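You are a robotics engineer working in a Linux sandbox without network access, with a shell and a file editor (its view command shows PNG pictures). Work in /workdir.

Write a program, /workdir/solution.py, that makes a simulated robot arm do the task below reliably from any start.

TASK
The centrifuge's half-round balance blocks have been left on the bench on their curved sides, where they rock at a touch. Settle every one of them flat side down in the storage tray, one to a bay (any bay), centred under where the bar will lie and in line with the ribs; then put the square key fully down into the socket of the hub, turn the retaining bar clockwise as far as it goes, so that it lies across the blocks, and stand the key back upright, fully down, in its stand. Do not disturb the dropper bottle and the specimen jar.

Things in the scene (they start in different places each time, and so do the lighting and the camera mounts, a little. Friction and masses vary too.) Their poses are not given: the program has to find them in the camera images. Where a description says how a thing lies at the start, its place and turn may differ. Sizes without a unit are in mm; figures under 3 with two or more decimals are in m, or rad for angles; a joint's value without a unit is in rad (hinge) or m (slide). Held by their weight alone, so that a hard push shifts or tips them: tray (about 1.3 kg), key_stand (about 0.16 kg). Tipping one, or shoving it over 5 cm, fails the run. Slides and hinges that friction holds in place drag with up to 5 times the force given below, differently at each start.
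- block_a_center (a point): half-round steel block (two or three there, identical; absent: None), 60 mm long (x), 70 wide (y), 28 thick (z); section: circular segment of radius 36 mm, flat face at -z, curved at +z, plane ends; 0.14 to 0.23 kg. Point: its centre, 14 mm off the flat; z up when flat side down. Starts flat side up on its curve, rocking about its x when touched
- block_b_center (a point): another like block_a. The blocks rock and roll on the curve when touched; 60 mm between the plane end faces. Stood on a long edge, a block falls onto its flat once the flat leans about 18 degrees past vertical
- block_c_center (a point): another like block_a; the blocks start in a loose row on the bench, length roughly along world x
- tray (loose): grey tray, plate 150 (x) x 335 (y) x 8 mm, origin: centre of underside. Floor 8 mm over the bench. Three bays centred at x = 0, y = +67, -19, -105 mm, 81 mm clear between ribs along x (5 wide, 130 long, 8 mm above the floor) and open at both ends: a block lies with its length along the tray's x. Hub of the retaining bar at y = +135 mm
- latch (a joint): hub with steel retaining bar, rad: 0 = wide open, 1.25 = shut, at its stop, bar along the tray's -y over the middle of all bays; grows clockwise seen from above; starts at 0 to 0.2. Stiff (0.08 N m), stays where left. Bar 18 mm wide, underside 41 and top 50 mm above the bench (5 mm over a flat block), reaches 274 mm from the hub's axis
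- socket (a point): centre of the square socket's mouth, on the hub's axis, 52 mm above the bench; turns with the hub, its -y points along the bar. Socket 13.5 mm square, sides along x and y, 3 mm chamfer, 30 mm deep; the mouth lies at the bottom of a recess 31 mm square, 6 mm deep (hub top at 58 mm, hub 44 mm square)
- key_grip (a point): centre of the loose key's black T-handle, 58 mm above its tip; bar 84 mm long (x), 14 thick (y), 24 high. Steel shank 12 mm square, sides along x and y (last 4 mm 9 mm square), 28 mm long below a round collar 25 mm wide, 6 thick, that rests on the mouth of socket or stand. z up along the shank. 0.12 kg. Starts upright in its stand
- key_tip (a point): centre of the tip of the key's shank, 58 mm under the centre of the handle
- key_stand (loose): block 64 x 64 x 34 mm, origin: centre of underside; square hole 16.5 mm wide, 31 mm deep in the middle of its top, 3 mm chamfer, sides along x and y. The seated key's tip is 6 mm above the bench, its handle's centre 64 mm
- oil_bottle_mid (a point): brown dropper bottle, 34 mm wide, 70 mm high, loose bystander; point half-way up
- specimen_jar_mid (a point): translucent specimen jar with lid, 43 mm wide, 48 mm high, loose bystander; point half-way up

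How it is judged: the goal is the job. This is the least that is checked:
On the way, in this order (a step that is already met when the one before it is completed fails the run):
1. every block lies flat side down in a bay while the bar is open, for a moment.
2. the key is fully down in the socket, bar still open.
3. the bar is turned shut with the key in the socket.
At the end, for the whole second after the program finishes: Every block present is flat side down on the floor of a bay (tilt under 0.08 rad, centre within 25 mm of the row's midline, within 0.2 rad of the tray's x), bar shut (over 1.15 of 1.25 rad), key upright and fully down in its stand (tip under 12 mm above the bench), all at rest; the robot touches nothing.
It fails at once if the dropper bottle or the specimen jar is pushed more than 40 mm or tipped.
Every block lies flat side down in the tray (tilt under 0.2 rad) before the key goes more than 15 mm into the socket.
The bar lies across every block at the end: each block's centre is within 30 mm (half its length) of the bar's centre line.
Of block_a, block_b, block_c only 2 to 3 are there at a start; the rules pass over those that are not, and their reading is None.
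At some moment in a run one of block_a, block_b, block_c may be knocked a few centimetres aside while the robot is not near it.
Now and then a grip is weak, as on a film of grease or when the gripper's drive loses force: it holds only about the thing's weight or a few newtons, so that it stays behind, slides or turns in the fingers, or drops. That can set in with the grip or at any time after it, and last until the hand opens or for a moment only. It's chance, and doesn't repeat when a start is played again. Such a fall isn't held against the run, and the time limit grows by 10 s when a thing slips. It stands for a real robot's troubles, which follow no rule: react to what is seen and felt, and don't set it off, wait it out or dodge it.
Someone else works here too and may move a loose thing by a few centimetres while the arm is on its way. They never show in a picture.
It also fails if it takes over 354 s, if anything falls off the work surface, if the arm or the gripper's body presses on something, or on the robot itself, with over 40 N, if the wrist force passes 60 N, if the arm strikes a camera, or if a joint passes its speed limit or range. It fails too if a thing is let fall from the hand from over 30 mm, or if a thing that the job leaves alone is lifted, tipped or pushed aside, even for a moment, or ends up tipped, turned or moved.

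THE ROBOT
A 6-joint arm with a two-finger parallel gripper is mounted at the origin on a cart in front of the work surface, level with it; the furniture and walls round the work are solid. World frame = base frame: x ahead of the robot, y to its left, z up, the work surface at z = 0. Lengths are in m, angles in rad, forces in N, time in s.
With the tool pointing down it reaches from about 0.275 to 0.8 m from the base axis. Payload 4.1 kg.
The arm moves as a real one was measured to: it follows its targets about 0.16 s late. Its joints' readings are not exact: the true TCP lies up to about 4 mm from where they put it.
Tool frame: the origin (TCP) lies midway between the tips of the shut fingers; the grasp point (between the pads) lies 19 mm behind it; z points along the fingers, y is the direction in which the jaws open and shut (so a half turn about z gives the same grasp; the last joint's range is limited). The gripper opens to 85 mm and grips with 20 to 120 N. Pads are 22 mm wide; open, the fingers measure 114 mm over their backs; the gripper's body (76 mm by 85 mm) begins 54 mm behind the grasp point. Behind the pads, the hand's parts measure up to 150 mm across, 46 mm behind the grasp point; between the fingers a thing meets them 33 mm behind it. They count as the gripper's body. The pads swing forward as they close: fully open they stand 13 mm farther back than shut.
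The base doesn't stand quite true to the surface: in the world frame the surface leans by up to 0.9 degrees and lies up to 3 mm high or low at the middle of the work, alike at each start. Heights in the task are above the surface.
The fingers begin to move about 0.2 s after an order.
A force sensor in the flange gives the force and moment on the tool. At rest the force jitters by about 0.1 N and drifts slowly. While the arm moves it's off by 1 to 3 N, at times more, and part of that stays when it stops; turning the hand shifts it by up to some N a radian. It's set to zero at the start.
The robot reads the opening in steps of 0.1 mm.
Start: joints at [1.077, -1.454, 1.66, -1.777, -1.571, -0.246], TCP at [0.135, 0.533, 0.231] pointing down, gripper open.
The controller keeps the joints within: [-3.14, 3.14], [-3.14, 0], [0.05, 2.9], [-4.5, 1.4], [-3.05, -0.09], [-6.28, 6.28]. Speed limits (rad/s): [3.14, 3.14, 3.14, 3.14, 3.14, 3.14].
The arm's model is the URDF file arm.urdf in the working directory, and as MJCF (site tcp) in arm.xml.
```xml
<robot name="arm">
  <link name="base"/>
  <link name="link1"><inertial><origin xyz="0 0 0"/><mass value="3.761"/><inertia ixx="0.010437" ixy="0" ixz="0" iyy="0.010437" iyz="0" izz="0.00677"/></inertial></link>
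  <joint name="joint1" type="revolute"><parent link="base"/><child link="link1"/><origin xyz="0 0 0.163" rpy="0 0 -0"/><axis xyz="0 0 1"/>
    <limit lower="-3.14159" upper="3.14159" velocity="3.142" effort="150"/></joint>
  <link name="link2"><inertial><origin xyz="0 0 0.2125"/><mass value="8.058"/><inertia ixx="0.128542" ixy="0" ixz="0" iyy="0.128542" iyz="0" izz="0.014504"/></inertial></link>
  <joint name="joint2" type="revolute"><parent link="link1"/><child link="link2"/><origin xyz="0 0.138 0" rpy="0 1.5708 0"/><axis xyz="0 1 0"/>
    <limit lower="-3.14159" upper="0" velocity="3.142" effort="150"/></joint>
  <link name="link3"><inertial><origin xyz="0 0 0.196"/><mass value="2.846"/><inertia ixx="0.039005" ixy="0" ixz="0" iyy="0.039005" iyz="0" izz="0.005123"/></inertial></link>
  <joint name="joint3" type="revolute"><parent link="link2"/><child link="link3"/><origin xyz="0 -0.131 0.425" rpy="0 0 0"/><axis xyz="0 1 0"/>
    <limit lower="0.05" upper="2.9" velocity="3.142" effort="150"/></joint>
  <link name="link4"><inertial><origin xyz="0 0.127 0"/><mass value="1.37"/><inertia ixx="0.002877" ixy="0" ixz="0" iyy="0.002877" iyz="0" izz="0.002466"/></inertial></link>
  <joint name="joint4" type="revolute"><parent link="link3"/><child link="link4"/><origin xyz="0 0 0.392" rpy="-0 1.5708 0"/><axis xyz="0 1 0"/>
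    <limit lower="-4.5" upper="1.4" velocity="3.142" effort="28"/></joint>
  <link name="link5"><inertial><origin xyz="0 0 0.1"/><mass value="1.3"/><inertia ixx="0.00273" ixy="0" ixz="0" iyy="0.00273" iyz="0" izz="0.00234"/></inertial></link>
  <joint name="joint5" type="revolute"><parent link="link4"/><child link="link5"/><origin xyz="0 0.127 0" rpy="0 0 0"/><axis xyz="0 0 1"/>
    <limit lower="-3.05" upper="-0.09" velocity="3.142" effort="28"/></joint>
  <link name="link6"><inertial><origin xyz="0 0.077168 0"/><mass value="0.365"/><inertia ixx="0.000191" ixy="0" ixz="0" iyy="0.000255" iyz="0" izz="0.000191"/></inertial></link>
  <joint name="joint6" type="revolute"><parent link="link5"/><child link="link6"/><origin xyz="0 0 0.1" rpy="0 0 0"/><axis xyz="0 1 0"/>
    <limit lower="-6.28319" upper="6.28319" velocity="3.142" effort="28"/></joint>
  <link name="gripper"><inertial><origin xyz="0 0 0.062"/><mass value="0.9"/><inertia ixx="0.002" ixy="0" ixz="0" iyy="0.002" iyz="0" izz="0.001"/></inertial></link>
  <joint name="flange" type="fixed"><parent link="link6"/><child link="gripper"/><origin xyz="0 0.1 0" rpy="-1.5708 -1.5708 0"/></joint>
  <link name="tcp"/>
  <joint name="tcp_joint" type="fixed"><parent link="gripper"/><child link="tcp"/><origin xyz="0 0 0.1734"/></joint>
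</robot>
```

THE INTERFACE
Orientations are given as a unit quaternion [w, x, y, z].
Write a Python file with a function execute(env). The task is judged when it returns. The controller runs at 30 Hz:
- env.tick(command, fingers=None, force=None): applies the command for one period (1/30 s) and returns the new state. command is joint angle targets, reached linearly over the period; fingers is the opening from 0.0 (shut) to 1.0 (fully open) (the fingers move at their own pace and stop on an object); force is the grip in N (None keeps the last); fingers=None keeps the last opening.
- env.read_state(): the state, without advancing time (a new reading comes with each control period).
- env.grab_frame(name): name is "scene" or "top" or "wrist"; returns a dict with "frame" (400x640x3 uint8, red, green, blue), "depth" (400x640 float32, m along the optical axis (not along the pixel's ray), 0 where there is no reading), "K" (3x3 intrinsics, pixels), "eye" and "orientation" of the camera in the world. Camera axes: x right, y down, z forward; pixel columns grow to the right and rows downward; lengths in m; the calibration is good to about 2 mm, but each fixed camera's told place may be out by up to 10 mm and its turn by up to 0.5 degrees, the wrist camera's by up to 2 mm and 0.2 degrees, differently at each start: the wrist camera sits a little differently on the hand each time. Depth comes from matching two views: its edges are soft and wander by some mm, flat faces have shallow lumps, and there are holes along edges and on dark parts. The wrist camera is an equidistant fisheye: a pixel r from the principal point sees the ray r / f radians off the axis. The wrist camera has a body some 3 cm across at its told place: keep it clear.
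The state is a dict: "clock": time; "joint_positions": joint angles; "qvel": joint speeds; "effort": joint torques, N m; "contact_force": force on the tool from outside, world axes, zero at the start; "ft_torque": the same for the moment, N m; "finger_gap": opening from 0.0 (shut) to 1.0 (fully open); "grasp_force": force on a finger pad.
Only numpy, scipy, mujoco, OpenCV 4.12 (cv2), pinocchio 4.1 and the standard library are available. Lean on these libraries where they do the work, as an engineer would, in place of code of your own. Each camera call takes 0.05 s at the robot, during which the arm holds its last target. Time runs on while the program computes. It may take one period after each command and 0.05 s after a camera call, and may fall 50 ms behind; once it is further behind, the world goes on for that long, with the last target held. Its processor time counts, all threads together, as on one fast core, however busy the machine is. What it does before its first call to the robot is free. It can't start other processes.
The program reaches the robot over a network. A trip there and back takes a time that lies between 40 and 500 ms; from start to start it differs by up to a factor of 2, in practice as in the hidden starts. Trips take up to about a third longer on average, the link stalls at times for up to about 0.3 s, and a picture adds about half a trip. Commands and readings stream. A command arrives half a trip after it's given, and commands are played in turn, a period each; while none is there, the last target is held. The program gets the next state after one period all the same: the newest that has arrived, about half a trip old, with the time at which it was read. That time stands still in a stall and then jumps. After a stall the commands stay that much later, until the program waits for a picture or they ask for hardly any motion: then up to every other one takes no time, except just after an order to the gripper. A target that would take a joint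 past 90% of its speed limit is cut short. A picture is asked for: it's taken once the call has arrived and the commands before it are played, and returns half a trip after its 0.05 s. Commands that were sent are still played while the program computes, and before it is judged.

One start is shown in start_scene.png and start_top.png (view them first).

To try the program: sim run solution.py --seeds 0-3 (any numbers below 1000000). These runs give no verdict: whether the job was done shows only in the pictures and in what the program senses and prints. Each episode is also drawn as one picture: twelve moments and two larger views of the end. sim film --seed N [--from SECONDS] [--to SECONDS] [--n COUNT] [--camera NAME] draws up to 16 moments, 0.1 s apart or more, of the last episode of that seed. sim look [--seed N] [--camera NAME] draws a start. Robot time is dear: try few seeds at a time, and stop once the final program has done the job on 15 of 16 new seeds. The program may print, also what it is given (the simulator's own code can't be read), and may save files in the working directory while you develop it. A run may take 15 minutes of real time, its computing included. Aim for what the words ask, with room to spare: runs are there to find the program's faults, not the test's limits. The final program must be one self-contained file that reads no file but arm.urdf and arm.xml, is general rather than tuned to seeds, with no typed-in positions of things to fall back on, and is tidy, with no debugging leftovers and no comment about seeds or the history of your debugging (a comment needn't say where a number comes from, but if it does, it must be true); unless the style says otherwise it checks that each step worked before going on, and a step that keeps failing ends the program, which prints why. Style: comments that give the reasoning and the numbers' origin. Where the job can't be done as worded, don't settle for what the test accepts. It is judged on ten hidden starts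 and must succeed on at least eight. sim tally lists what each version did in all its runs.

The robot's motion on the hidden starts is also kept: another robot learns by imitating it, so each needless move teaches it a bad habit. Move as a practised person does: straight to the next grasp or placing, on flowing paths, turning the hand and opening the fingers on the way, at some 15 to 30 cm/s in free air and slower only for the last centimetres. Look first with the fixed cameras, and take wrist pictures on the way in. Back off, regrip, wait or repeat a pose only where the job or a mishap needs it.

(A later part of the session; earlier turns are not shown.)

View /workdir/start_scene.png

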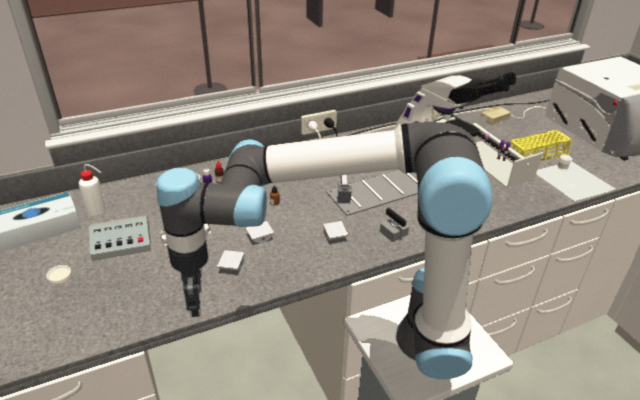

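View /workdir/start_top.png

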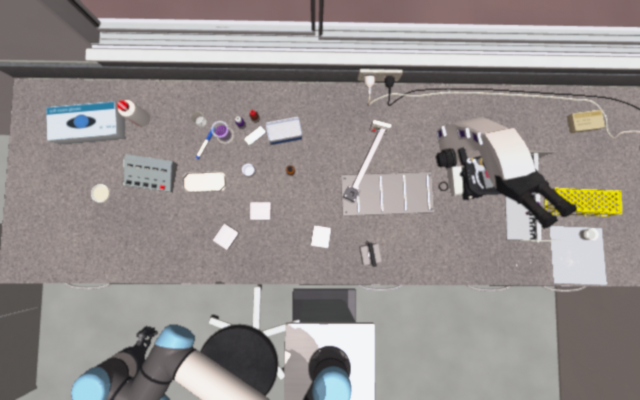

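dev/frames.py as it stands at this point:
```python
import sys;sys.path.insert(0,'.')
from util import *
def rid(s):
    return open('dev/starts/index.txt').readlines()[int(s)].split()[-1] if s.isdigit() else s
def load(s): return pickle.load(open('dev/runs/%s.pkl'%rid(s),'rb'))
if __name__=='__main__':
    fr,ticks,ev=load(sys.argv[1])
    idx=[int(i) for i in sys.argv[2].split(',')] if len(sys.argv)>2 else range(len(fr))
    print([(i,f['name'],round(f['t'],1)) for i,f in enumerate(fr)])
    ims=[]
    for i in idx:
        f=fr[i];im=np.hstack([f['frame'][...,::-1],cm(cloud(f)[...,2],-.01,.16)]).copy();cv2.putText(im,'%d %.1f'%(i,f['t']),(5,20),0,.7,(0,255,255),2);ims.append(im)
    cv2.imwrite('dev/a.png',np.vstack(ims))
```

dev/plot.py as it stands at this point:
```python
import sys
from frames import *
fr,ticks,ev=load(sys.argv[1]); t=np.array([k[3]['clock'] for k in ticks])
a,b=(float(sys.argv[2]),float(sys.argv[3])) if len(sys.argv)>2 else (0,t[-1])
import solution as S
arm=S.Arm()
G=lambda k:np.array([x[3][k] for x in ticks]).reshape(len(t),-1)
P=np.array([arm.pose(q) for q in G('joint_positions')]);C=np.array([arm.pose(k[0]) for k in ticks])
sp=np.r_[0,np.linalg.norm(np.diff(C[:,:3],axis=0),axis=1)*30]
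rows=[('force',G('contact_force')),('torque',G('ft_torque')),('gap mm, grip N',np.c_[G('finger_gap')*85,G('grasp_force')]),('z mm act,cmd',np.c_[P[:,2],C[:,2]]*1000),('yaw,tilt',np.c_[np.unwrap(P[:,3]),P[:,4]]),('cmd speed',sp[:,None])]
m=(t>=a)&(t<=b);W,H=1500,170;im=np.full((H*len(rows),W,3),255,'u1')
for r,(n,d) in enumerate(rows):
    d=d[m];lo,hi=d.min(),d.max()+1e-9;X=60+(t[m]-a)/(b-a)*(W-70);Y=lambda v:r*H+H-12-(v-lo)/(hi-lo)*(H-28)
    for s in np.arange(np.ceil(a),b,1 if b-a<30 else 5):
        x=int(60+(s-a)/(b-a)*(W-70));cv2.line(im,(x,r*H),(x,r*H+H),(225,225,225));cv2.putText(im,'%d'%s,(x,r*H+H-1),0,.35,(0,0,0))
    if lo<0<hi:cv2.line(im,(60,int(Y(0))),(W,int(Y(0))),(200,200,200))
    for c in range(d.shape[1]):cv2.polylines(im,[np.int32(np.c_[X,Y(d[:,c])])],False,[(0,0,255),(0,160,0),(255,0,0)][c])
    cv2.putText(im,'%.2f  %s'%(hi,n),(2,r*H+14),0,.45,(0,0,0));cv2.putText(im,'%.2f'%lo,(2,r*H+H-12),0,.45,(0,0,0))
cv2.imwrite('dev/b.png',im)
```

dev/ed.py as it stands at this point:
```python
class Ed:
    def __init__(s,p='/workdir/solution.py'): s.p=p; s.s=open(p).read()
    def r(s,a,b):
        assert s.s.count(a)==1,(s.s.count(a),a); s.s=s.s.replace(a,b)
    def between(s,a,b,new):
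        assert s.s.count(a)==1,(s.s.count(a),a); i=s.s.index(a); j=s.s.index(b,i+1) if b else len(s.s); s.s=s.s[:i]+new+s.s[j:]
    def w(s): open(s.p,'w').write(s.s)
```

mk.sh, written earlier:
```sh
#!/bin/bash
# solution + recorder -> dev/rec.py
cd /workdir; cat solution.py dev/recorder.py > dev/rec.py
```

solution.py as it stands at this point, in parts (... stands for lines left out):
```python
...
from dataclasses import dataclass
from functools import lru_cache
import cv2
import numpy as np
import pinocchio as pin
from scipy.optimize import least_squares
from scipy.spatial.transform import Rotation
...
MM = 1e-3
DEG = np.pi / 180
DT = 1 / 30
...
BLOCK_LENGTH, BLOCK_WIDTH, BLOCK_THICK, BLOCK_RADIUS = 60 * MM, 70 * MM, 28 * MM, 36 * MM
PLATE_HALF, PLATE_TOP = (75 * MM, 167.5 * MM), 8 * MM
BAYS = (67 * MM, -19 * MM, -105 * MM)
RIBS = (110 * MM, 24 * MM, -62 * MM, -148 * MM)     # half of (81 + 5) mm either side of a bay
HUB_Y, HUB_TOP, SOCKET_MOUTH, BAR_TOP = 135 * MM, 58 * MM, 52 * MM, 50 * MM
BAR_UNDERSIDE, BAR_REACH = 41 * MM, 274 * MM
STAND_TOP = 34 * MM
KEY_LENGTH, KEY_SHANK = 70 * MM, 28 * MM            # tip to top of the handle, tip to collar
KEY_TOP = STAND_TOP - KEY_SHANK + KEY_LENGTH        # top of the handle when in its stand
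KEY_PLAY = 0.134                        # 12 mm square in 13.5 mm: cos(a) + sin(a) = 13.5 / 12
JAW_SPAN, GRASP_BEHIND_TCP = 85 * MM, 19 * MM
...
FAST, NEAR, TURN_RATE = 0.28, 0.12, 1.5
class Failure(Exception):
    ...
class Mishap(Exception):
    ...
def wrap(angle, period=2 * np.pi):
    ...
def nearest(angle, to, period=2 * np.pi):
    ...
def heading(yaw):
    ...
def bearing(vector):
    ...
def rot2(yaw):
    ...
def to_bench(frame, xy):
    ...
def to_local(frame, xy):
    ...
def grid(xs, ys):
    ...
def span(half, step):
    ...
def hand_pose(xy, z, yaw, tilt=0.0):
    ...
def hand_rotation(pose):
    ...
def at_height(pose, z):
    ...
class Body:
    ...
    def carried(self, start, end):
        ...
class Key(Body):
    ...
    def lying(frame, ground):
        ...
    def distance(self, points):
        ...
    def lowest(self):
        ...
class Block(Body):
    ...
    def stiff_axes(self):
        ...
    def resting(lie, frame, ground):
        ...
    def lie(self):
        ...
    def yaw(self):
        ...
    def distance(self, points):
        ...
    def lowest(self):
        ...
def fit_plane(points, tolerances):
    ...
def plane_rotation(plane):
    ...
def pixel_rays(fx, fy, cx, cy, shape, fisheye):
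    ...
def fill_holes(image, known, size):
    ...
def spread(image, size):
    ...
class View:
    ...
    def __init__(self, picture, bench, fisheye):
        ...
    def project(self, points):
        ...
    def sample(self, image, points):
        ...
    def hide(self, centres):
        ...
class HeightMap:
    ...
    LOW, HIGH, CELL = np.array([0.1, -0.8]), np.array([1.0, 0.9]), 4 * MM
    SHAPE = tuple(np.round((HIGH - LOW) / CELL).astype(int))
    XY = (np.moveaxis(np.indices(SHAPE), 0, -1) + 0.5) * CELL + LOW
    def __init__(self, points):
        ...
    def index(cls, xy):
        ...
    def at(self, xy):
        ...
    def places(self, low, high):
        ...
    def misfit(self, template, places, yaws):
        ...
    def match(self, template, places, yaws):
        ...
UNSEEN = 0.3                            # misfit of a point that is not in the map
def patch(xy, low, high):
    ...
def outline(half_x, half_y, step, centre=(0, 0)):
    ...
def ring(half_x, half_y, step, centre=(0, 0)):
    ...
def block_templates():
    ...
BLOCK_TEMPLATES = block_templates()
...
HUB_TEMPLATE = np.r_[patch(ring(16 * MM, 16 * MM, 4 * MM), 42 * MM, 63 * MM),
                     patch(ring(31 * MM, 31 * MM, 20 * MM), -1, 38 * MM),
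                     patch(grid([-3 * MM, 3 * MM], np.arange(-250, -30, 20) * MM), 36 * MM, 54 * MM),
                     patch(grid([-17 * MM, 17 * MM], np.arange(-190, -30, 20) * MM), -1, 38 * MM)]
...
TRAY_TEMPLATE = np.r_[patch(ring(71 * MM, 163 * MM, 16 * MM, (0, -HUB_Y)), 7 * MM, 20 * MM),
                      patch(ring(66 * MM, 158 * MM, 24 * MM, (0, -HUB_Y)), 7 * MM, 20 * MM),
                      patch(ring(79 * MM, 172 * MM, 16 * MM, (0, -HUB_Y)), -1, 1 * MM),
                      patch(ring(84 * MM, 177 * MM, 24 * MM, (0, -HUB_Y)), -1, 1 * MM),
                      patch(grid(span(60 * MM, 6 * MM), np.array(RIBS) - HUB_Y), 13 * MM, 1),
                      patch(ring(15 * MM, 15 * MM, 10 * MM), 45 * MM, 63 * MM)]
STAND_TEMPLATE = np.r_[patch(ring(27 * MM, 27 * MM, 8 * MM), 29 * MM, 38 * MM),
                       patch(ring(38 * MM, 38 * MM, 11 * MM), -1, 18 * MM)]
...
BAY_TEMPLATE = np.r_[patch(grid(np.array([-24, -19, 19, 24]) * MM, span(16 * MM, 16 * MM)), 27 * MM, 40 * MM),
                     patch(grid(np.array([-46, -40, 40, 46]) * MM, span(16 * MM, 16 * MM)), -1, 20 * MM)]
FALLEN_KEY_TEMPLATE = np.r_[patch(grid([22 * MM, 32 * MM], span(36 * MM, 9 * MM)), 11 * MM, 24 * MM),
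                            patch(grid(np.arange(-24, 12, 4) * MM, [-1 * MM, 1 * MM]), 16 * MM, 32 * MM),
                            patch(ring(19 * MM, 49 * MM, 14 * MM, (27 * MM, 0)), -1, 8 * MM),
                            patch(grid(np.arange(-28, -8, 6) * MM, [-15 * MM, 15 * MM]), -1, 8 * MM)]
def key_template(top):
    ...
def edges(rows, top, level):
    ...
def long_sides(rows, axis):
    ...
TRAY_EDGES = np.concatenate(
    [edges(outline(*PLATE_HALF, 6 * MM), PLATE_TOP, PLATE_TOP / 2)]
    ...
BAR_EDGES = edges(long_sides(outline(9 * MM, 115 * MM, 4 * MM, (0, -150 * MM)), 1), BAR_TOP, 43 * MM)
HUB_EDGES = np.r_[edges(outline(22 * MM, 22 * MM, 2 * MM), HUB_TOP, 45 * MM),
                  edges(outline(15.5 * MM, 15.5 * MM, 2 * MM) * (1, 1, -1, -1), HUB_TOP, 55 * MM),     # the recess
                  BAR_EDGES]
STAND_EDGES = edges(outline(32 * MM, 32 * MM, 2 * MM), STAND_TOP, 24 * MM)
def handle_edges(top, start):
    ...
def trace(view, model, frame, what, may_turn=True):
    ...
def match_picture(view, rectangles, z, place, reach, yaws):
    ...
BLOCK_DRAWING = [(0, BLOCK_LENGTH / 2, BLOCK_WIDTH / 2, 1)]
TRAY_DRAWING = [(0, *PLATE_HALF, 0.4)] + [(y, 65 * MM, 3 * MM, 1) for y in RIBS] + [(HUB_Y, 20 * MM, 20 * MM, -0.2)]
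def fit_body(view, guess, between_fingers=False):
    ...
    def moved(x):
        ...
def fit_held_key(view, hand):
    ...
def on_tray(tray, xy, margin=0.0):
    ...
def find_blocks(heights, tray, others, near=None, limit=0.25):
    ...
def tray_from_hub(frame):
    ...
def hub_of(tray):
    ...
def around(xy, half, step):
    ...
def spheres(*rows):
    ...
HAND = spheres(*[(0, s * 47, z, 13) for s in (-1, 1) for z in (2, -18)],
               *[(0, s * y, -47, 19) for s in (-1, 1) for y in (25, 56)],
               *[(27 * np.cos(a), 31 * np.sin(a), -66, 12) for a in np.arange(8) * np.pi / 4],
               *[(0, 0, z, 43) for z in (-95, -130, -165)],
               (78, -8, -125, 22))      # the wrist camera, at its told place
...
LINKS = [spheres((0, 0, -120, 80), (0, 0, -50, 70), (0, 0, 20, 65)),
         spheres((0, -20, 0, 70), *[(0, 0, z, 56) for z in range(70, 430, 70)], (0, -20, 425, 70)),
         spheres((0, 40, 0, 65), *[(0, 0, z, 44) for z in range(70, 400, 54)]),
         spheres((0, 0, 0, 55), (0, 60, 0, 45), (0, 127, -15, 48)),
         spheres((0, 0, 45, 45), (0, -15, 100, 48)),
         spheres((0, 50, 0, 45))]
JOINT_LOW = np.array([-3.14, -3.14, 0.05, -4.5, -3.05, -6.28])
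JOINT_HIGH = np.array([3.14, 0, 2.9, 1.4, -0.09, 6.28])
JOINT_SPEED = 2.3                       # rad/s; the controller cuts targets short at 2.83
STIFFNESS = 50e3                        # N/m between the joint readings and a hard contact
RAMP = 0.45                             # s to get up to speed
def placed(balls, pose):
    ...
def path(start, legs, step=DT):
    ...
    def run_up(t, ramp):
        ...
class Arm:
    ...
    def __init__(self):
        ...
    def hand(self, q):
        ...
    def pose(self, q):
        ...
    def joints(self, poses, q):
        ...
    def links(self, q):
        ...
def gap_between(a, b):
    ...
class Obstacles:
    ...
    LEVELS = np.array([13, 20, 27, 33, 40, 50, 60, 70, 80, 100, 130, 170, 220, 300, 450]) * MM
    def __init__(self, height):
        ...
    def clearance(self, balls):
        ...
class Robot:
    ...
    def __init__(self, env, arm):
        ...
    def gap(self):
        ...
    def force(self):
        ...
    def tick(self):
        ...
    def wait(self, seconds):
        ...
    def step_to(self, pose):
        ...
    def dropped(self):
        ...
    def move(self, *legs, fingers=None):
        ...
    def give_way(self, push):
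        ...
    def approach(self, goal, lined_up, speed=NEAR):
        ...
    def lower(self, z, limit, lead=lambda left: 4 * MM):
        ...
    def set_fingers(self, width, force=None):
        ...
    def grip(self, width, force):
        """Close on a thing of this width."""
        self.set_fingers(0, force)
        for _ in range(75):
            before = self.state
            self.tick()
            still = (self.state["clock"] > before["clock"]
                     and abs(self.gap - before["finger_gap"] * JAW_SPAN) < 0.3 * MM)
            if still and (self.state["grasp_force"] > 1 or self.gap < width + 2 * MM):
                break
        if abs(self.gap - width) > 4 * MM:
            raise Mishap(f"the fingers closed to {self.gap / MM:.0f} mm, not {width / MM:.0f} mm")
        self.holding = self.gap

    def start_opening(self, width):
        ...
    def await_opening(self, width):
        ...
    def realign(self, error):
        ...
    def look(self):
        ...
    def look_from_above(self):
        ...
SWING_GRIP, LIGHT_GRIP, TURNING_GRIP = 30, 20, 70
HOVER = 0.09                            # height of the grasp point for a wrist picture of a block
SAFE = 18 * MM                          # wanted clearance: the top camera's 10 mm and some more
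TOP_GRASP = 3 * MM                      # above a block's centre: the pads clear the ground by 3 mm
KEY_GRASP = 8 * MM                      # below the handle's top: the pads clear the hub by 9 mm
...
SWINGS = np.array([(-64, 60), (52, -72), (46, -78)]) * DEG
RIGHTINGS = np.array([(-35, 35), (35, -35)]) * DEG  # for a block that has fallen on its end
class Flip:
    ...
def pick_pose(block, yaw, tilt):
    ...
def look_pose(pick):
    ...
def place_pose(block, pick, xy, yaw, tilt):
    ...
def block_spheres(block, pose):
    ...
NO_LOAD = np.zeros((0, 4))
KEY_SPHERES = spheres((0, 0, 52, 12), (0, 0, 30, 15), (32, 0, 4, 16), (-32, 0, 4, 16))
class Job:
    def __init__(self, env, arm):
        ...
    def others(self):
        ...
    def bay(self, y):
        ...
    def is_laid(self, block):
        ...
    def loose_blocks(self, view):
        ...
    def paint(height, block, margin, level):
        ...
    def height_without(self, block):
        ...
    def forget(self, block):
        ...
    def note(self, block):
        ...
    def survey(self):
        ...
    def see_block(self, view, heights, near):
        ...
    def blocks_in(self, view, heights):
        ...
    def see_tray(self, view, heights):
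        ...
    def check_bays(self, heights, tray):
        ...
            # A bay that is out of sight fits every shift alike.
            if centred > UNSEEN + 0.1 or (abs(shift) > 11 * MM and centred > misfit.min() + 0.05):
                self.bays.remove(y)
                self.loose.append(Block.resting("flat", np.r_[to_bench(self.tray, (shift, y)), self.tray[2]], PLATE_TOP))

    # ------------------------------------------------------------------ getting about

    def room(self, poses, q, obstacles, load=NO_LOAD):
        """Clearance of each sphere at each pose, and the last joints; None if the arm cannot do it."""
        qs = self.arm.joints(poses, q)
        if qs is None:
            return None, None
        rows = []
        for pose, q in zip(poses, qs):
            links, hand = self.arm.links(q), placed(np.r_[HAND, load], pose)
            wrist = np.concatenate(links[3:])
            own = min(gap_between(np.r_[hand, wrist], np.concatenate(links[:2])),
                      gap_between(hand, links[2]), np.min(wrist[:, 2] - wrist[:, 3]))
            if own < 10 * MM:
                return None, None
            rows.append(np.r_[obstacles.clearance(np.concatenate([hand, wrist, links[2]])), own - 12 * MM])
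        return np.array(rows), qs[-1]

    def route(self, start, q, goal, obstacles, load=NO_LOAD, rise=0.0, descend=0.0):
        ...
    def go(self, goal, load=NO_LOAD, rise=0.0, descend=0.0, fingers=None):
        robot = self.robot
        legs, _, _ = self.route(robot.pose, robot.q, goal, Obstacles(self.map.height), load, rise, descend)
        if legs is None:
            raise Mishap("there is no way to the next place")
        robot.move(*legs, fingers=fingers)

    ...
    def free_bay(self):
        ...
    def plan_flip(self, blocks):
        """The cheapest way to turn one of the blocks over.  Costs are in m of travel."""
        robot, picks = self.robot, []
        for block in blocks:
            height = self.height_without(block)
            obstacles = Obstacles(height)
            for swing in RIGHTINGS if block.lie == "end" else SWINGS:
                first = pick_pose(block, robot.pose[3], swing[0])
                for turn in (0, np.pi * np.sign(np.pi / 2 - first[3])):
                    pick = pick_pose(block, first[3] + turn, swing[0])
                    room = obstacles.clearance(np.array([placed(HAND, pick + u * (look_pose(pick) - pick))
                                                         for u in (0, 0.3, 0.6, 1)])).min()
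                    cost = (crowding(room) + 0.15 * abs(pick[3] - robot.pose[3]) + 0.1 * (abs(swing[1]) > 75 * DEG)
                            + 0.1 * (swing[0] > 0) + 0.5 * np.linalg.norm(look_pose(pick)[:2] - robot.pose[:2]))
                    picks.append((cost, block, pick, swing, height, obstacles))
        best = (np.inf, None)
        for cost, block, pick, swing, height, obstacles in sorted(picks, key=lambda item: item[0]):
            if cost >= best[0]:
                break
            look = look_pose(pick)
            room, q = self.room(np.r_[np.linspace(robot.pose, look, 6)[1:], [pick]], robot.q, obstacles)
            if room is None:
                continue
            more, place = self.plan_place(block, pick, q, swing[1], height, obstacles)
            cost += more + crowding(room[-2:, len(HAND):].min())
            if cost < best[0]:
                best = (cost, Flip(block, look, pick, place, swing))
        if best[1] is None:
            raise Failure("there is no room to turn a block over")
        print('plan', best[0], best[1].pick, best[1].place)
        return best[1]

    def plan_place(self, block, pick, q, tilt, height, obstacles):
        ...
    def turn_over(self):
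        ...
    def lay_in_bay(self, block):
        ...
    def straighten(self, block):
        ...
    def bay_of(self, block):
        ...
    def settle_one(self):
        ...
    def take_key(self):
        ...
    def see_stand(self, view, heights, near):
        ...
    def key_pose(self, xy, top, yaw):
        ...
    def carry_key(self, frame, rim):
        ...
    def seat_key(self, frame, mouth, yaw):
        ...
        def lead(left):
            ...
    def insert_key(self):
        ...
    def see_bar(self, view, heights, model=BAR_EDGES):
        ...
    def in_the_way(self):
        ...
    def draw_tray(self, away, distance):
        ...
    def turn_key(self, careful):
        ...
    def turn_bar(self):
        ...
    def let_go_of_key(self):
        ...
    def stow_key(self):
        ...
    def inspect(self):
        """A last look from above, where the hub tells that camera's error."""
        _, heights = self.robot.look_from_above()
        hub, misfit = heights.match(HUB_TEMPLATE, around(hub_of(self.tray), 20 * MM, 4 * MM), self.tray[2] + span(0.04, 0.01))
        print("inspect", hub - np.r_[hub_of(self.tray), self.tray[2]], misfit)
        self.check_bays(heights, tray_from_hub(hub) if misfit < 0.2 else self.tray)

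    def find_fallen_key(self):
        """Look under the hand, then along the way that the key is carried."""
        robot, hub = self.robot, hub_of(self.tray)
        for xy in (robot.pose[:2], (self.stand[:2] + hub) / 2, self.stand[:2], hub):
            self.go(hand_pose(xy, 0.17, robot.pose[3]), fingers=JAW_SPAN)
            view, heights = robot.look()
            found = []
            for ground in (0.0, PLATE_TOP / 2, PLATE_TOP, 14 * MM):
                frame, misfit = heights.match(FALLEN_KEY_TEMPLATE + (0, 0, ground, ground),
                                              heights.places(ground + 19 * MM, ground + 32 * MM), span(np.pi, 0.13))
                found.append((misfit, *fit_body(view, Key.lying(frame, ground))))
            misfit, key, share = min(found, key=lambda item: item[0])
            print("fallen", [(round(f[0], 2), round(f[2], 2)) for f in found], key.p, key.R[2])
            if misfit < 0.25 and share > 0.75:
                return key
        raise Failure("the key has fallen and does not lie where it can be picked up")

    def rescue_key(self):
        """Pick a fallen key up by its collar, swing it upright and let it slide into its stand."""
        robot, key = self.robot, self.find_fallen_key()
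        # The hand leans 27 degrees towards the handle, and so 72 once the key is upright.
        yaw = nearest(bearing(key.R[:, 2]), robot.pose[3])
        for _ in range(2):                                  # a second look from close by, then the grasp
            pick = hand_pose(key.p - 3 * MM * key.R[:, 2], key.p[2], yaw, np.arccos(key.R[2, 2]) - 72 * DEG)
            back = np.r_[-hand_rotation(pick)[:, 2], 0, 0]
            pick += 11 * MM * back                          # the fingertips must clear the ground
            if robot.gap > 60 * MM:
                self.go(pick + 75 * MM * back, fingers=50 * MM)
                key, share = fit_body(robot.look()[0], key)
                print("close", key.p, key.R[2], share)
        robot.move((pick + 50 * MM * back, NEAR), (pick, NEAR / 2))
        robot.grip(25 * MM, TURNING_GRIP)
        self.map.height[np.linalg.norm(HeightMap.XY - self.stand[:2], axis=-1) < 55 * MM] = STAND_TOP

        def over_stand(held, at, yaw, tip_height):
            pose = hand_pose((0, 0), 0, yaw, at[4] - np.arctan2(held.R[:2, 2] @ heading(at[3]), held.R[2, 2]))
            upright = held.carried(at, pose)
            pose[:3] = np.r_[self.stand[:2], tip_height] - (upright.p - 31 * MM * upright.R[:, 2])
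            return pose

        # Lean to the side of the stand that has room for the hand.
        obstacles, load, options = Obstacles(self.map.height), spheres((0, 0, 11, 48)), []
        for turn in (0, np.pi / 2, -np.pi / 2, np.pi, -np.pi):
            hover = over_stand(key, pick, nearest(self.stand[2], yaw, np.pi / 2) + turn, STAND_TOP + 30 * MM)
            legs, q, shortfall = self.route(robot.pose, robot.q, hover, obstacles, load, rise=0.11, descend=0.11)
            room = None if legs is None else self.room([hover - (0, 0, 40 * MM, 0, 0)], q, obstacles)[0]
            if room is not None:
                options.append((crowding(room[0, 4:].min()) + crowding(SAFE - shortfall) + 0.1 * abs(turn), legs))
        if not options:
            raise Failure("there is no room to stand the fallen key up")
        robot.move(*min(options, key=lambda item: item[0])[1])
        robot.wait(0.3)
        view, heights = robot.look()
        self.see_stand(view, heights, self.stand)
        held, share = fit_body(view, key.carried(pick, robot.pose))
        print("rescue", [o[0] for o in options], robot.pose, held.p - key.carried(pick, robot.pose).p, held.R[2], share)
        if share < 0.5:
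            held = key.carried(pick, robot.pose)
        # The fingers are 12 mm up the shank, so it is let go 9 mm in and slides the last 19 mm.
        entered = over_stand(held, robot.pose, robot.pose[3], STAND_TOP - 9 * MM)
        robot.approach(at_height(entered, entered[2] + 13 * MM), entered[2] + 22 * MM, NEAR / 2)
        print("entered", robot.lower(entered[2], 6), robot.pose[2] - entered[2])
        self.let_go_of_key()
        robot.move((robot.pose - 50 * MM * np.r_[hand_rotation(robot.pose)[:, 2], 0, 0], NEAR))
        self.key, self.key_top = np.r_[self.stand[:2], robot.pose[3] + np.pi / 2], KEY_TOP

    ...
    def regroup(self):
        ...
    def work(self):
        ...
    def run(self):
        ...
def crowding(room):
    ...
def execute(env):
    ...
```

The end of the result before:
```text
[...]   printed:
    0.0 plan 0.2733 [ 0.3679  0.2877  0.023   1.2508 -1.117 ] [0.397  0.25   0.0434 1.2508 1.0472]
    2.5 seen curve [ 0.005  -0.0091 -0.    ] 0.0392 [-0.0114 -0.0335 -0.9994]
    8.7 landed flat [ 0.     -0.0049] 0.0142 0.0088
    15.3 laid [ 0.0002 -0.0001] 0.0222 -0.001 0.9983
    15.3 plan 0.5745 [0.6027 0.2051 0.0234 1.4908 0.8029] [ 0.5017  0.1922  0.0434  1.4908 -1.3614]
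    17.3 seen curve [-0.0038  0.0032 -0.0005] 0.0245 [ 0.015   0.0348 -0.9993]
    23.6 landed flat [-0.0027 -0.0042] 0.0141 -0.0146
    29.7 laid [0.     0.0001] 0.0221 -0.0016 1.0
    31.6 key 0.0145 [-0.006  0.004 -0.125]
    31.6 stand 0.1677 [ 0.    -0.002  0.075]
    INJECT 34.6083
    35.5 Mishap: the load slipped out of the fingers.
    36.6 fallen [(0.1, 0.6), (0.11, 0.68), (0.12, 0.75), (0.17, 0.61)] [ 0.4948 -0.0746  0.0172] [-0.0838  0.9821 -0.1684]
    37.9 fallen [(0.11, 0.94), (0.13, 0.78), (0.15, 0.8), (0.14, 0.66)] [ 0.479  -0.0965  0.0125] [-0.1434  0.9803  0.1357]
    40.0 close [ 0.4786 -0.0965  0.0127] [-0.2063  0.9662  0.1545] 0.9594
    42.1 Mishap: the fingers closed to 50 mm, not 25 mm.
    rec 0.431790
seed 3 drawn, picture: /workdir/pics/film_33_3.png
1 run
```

```bash
cd /workdir; python3 dev/frames.py 3 -3,-2,-1; python3 dev/plot.py 3 34 43
```

View /workdir/dev/a.png

View /workdir/dev/b.png

```text
[(0, 'wrist', 0), (1, 'top', 0), (2, 'wrist', 2.5), (3, 'wrist', 8.7), (4, 'wrist', 13.1), (5, 'top', 14.8), (6, 'wrist', 15.3), (7, 'wrist', 17.3), (8, 'wrist', 23.6), (9, 'wrist', 27.8), (10, 'wrist', 29.7), (11, 'wrist', 31.6), (12, 'wrist', 36.6), (13, 'wrist', 37.9), (14, 'wrist', 40.0)]
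```

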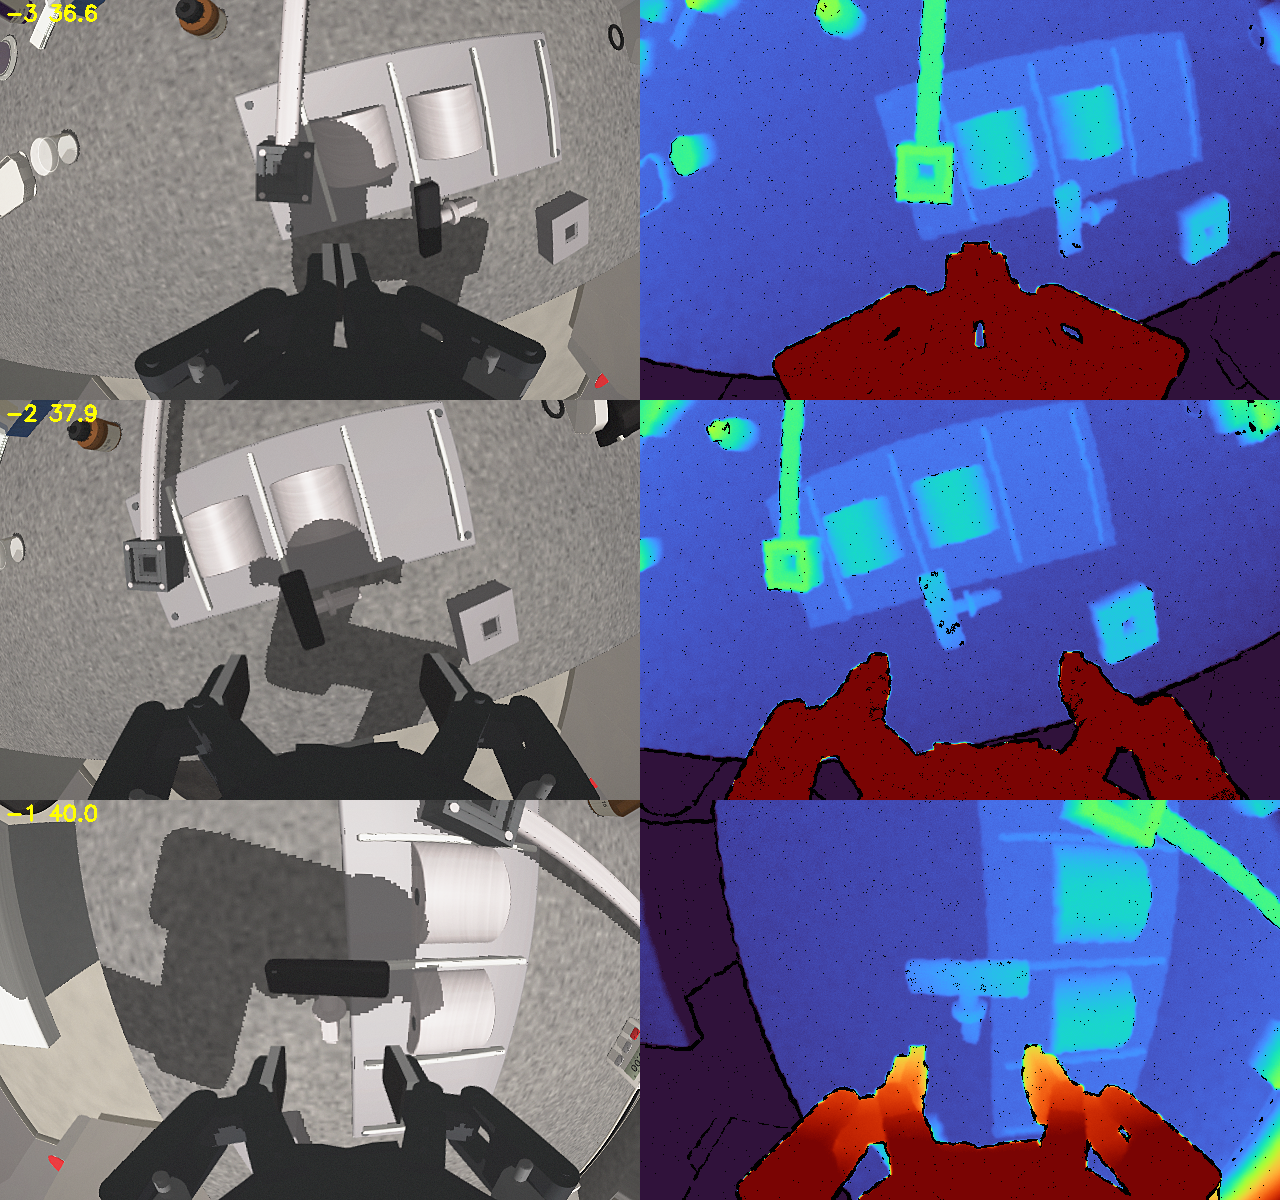

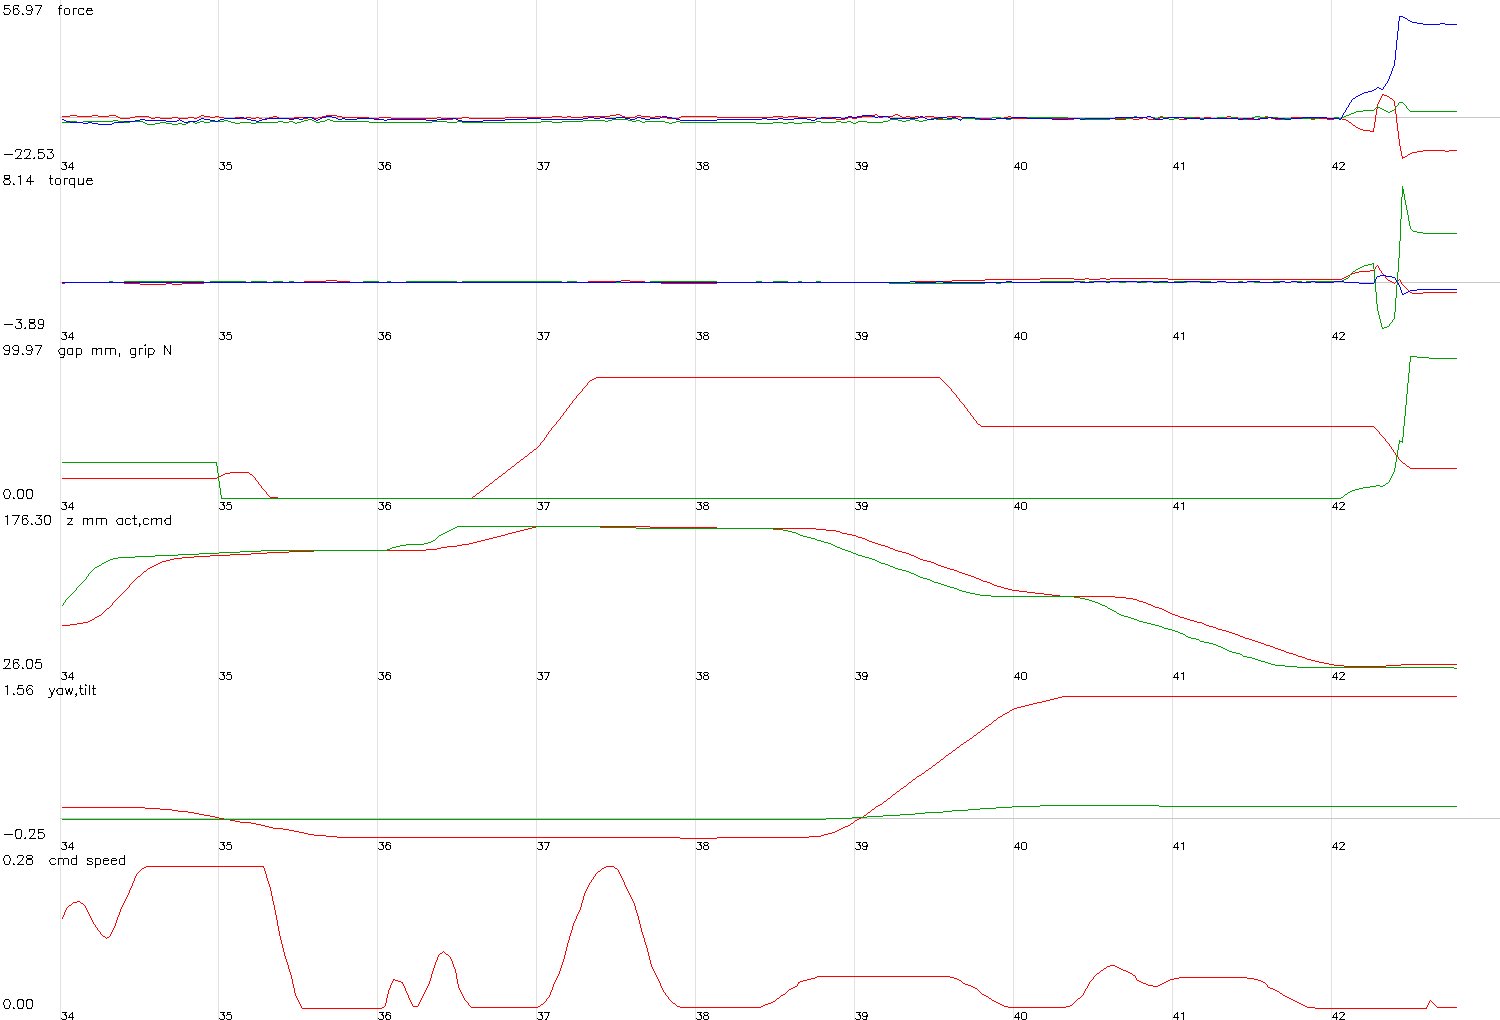

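```bash
cd /workdir; cat > dev/e10.py <<'E'
from ed import Ed
e=Ed()
e.between("    def find_fallen_key","        self.map.height[np.linalg.norm(HeightMap.XY - self.stand",'''    def see_fallen_key(self):
        """The fallen key in a new wrist picture, if it is there.  It may lie partly on the tray or a rib."""
        view, heights = self.robot.look()
        found = [(None, 0.5)]
        for ground in (0.0, PLATE_TOP / 2, PLATE_TOP, 14 * MM):
            frame, misfit = heights.match(FALLEN_KEY_TEMPLATE + (0, 0, ground, ground),
                                          heights.places(ground + 19 * MM, ground + 32 * MM), span(np.pi, 0.13))
            if misfit < 0.22:
                found.append(fit_body(view, Key.lying(frame, ground)))
        print("fallen", [(f[0] and f[0].p, round(f[1], 2)) for f in found])
        return max(found, key=lambda item: item[1])[0]

    def pick_fallen_key(self):
        """Grip the key by its collar.  Gives the key and the hand's pose."""
        robot, hub = self.robot, hub_of(self.tray)

        def grasp(key, back):
            """Leaning towards the handle, so that the hand leans 72 degrees once the key is upright."""
            pose = hand_pose(key.p - 3 * MM * key.R[:, 2], key.p[2], nearest(bearing(key.R[:, 2]), robot.pose[3]),
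                             np.arccos(key.R[2, 2]) - 72 * DEG)
            return pose - back * np.r_[hand_rotation(pose)[:, 2], 0, 0]

        # Look under the hand first, then along the way that the key is carried.
        for xy in (robot.pose[:2], (self.stand[:2] + hub) / 2, self.stand[:2], hub):
            self.go(hand_pose(xy, 0.17, robot.pose[3]))
            key = self.see_fallen_key()
            if key is not None:
                self.go(grasp(key, 85 * MM), fingers=38 * MM)
                key = self.see_fallen_key()
            if key is not None:
                break
        else:
            raise Failure("the key has fallen and does not lie where it can be picked up")
        pick = grasp(key, 10 * MM)                          # the fingertips just clear the ground
        robot.move((grasp(key, 55 * MM), NEAR), (at_height(pick, pick[2] + 16 * MM), NEAR / 2))
        if robot.lower(pick[2], 4) is not None:             # on the tray or a rib
            robot.move((at_height(robot.pose, robot.pose[2] + 2 * MM), NEAR))
        robot.grip(25 * MM, LIGHT_GRIP)
        pick = robot.pose
        robot.move((at_height(pick, pick[2] + 3 * MM), NEAR))
        robot.set_fingers(0, TURNING_GRIP)                  # the collar gives little hold against turning
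        robot.wait(0.2)
        return key, pick

    def rescue_key(self):
        """Pick a fallen key up, swing it upright and let it slide into its stand."""
        robot, (key, pick) = self.robot, self.pick_fallen_key()
''')
e.r("nearest(self.stand[2], yaw, np.pi / 2) + turn","nearest(self.stand[2], pick[3], np.pi / 2) + turn")
e.between("        self.set_fingers(0, force)\n        for _ in range(75):","        if abs(self.gap - width) > 4",'''        self.set_fingers(0, force)
        start = self.gap
        for _ in range(60):
            before = self.state
            self.tick()
            still = (self.state["clock"] > before["clock"]  # a stalled link repeats its reading
                     and abs(self.gap - before["finger_gap"] * JAW_SPAN) < 0.3 * MM)
            if still and self.gap < start - 2 * MM and (self.state["grasp_force"] > 1 or self.gap < width + 2 * MM):
                break
''')
e.s=e.s.replace("Obstacles(self.map.height)","self.obstacles(self.map.height)").replace("obstacles = Obstacles(height)","obstacles = self.obstacles(height)")
e.r("    def room(self, poses",'''    def obstacles(self, height):
        """Those of a height map, and the ribs, which are too thin for the top camera."""
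        return Obstacles(np.where(on_tray(self.tray, HeightMap.XY, -6 * MM), np.fmax(height, 2 * PLATE_TOP), height))

    def room(self, poses''')
e.w()
E
python3 dev/e10.py; dev/mk.sh; (cat dev/rec.py; echo "PLAN={5:48}"; cat dev/inj_drop.py) > dev/inj.py; sim run dev/inj.py --seeds 3 | grep -v -E " (held|stowed) "
```

```text
seed 3: ran (59.78 s, 1.13 s of it while the program computed)
  peaks (forces smoothed over 0.04 s; joint_speed as a share of its limit): {'wrist_N': 48.2, 'joint_speed': 0.64}; upsets: ['tray was moved 25 mm at 12.2 s', 'block_c knocked at 34.5 s']
  printed:
    0.0 plan 0.2733 [ 0.3679  0.2877  0.023   1.2508 -1.117 ] [0.397  0.25   0.0434 1.2508 1.0472]
    2.5 seen curve [ 0.004  -0.0085 -0.0001] 0.0566 [-0.0078 -0.0373 -0.9993]
    8.7 landed flat [0.0041 0.0045] 0.0142 0.0201
    15.3 laid [ 0.0003 -0.0001] 0.0222 0.0067 1.0
    15.3 plan 0.5209 [0.6032 0.2048 0.0234 1.4908 0.8029] [ 0.4522  0.1418  0.0434  1.4908 -1.3614]
    17.4 seen curve [-0.0048  0.003  -0.0004] 0.0274 [ 0.0092  0.0366 -0.9993]
    23.6 landed flat [ 0.001  -0.0079] 0.0142 -0.0008
    29.7 laid [-0.0001  0.0003] 0.0222 0.0006 1.0
    31.6 key 0.0171 [-0.006  0.    -0.125]
    31.6 stand 0.1464 [ 0.    -0.002  0.075]
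    INJECT 34.5083
    35.4 Mishap: the load slipped out of the fingers.
    36.5 fallen [(None, 0.5), (array([ 0.4672, -0.0968,  0.0122]), 0.93), (array([ 0.4912, -0.0833,  0.0158]), 0.76), (array([ 0.5872, -0.1145,  0.0322]), 0.72), (array([ 0.4298, -0.2353,  0.028 ]), 0.63)]
    38.2 fallen [(None, 0.5), (array([ 0.4681, -0.0967,  0.0125]), 0.99), (array([ 0.4372, -0.2255,  0.0259]), 0.68), (array([ 0.4385, -0.2294,  0.0274]), 0.66), (array([ 0.5808, -0.0216,  0.0312]), 0.57)]
    46.2 stand 0.225 [-0.002 -0.006  0.2  ]
    46.2 Mishap: the stand is not where it was expected.
    53.1 fallen [(None, 0.5), (array([ 0.3196, -0.2066,  0.0126]), 0.98), (array([ 0.3193, -0.2067,  0.0126]), 0.99), (array([ 0.4117, -0.2464,  0.0278]), 0.74)]
    53.1 Mishap: there is no way to the next place.
    54.1 fallen [(None, 0.5), (array([ 0.3196, -0.2063,  0.0125]), 0.99), (array([ 0.3197, -0.2063,  0.0125]), 0.99), (array([ 0.4125, -0.2456,  0.0277]), 0.72)]
    54.1 Mishap: there is no way to the next place.
    55.1 fallen [(None, 0.5), (array([ 0.3195, -0.2068,  0.0125]), 0.97), (array([ 0.3193, -0.2086,  0.0124]), 0.98), (array([ 0.4119, -0.2444,  0.0278]), 0.77)]
    55.1 Mishap: there is no way to the next place.
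    56.0 fallen [(None, 0.5), (array([ 0.3196, -0.2066,  0.0124]), 0.98), (array([ 0.3195, -0.2068,  0.0124]), 0.99), (array([ 0.4122, -0.2456,  0.0277]), 0.74)]
    56.0 Mishap: there is no way to the next place.
    57.0 fallen [(None, 0.5), (array([ 0.3182, -0.2074,  0.0126]), 0.98), (array([ 0.3196, -0.2065,  0.0125]), 0.99), (array([ 0.4129, -0.2462,  0.0276]), 0.75)]
    57.0 Mishap: there is no way to the next place.
    58.0 fallen [(None, 0.5), (array([ 0.3184, -0.2075,  0.0125]), 0.98), (array([ 0.3193, -0.2089,  0.0124]), 0.98), (array([ 0.4116, -0.2466,  0.0278]), 0.72)]
    58.0 Mishap: there is no way to the next place.
    58.0 Stopped: too many mishaps.
    rec 0.431790
seed 3 drawn, picture: /workdir/pics/film_34_3.png
1 run
```

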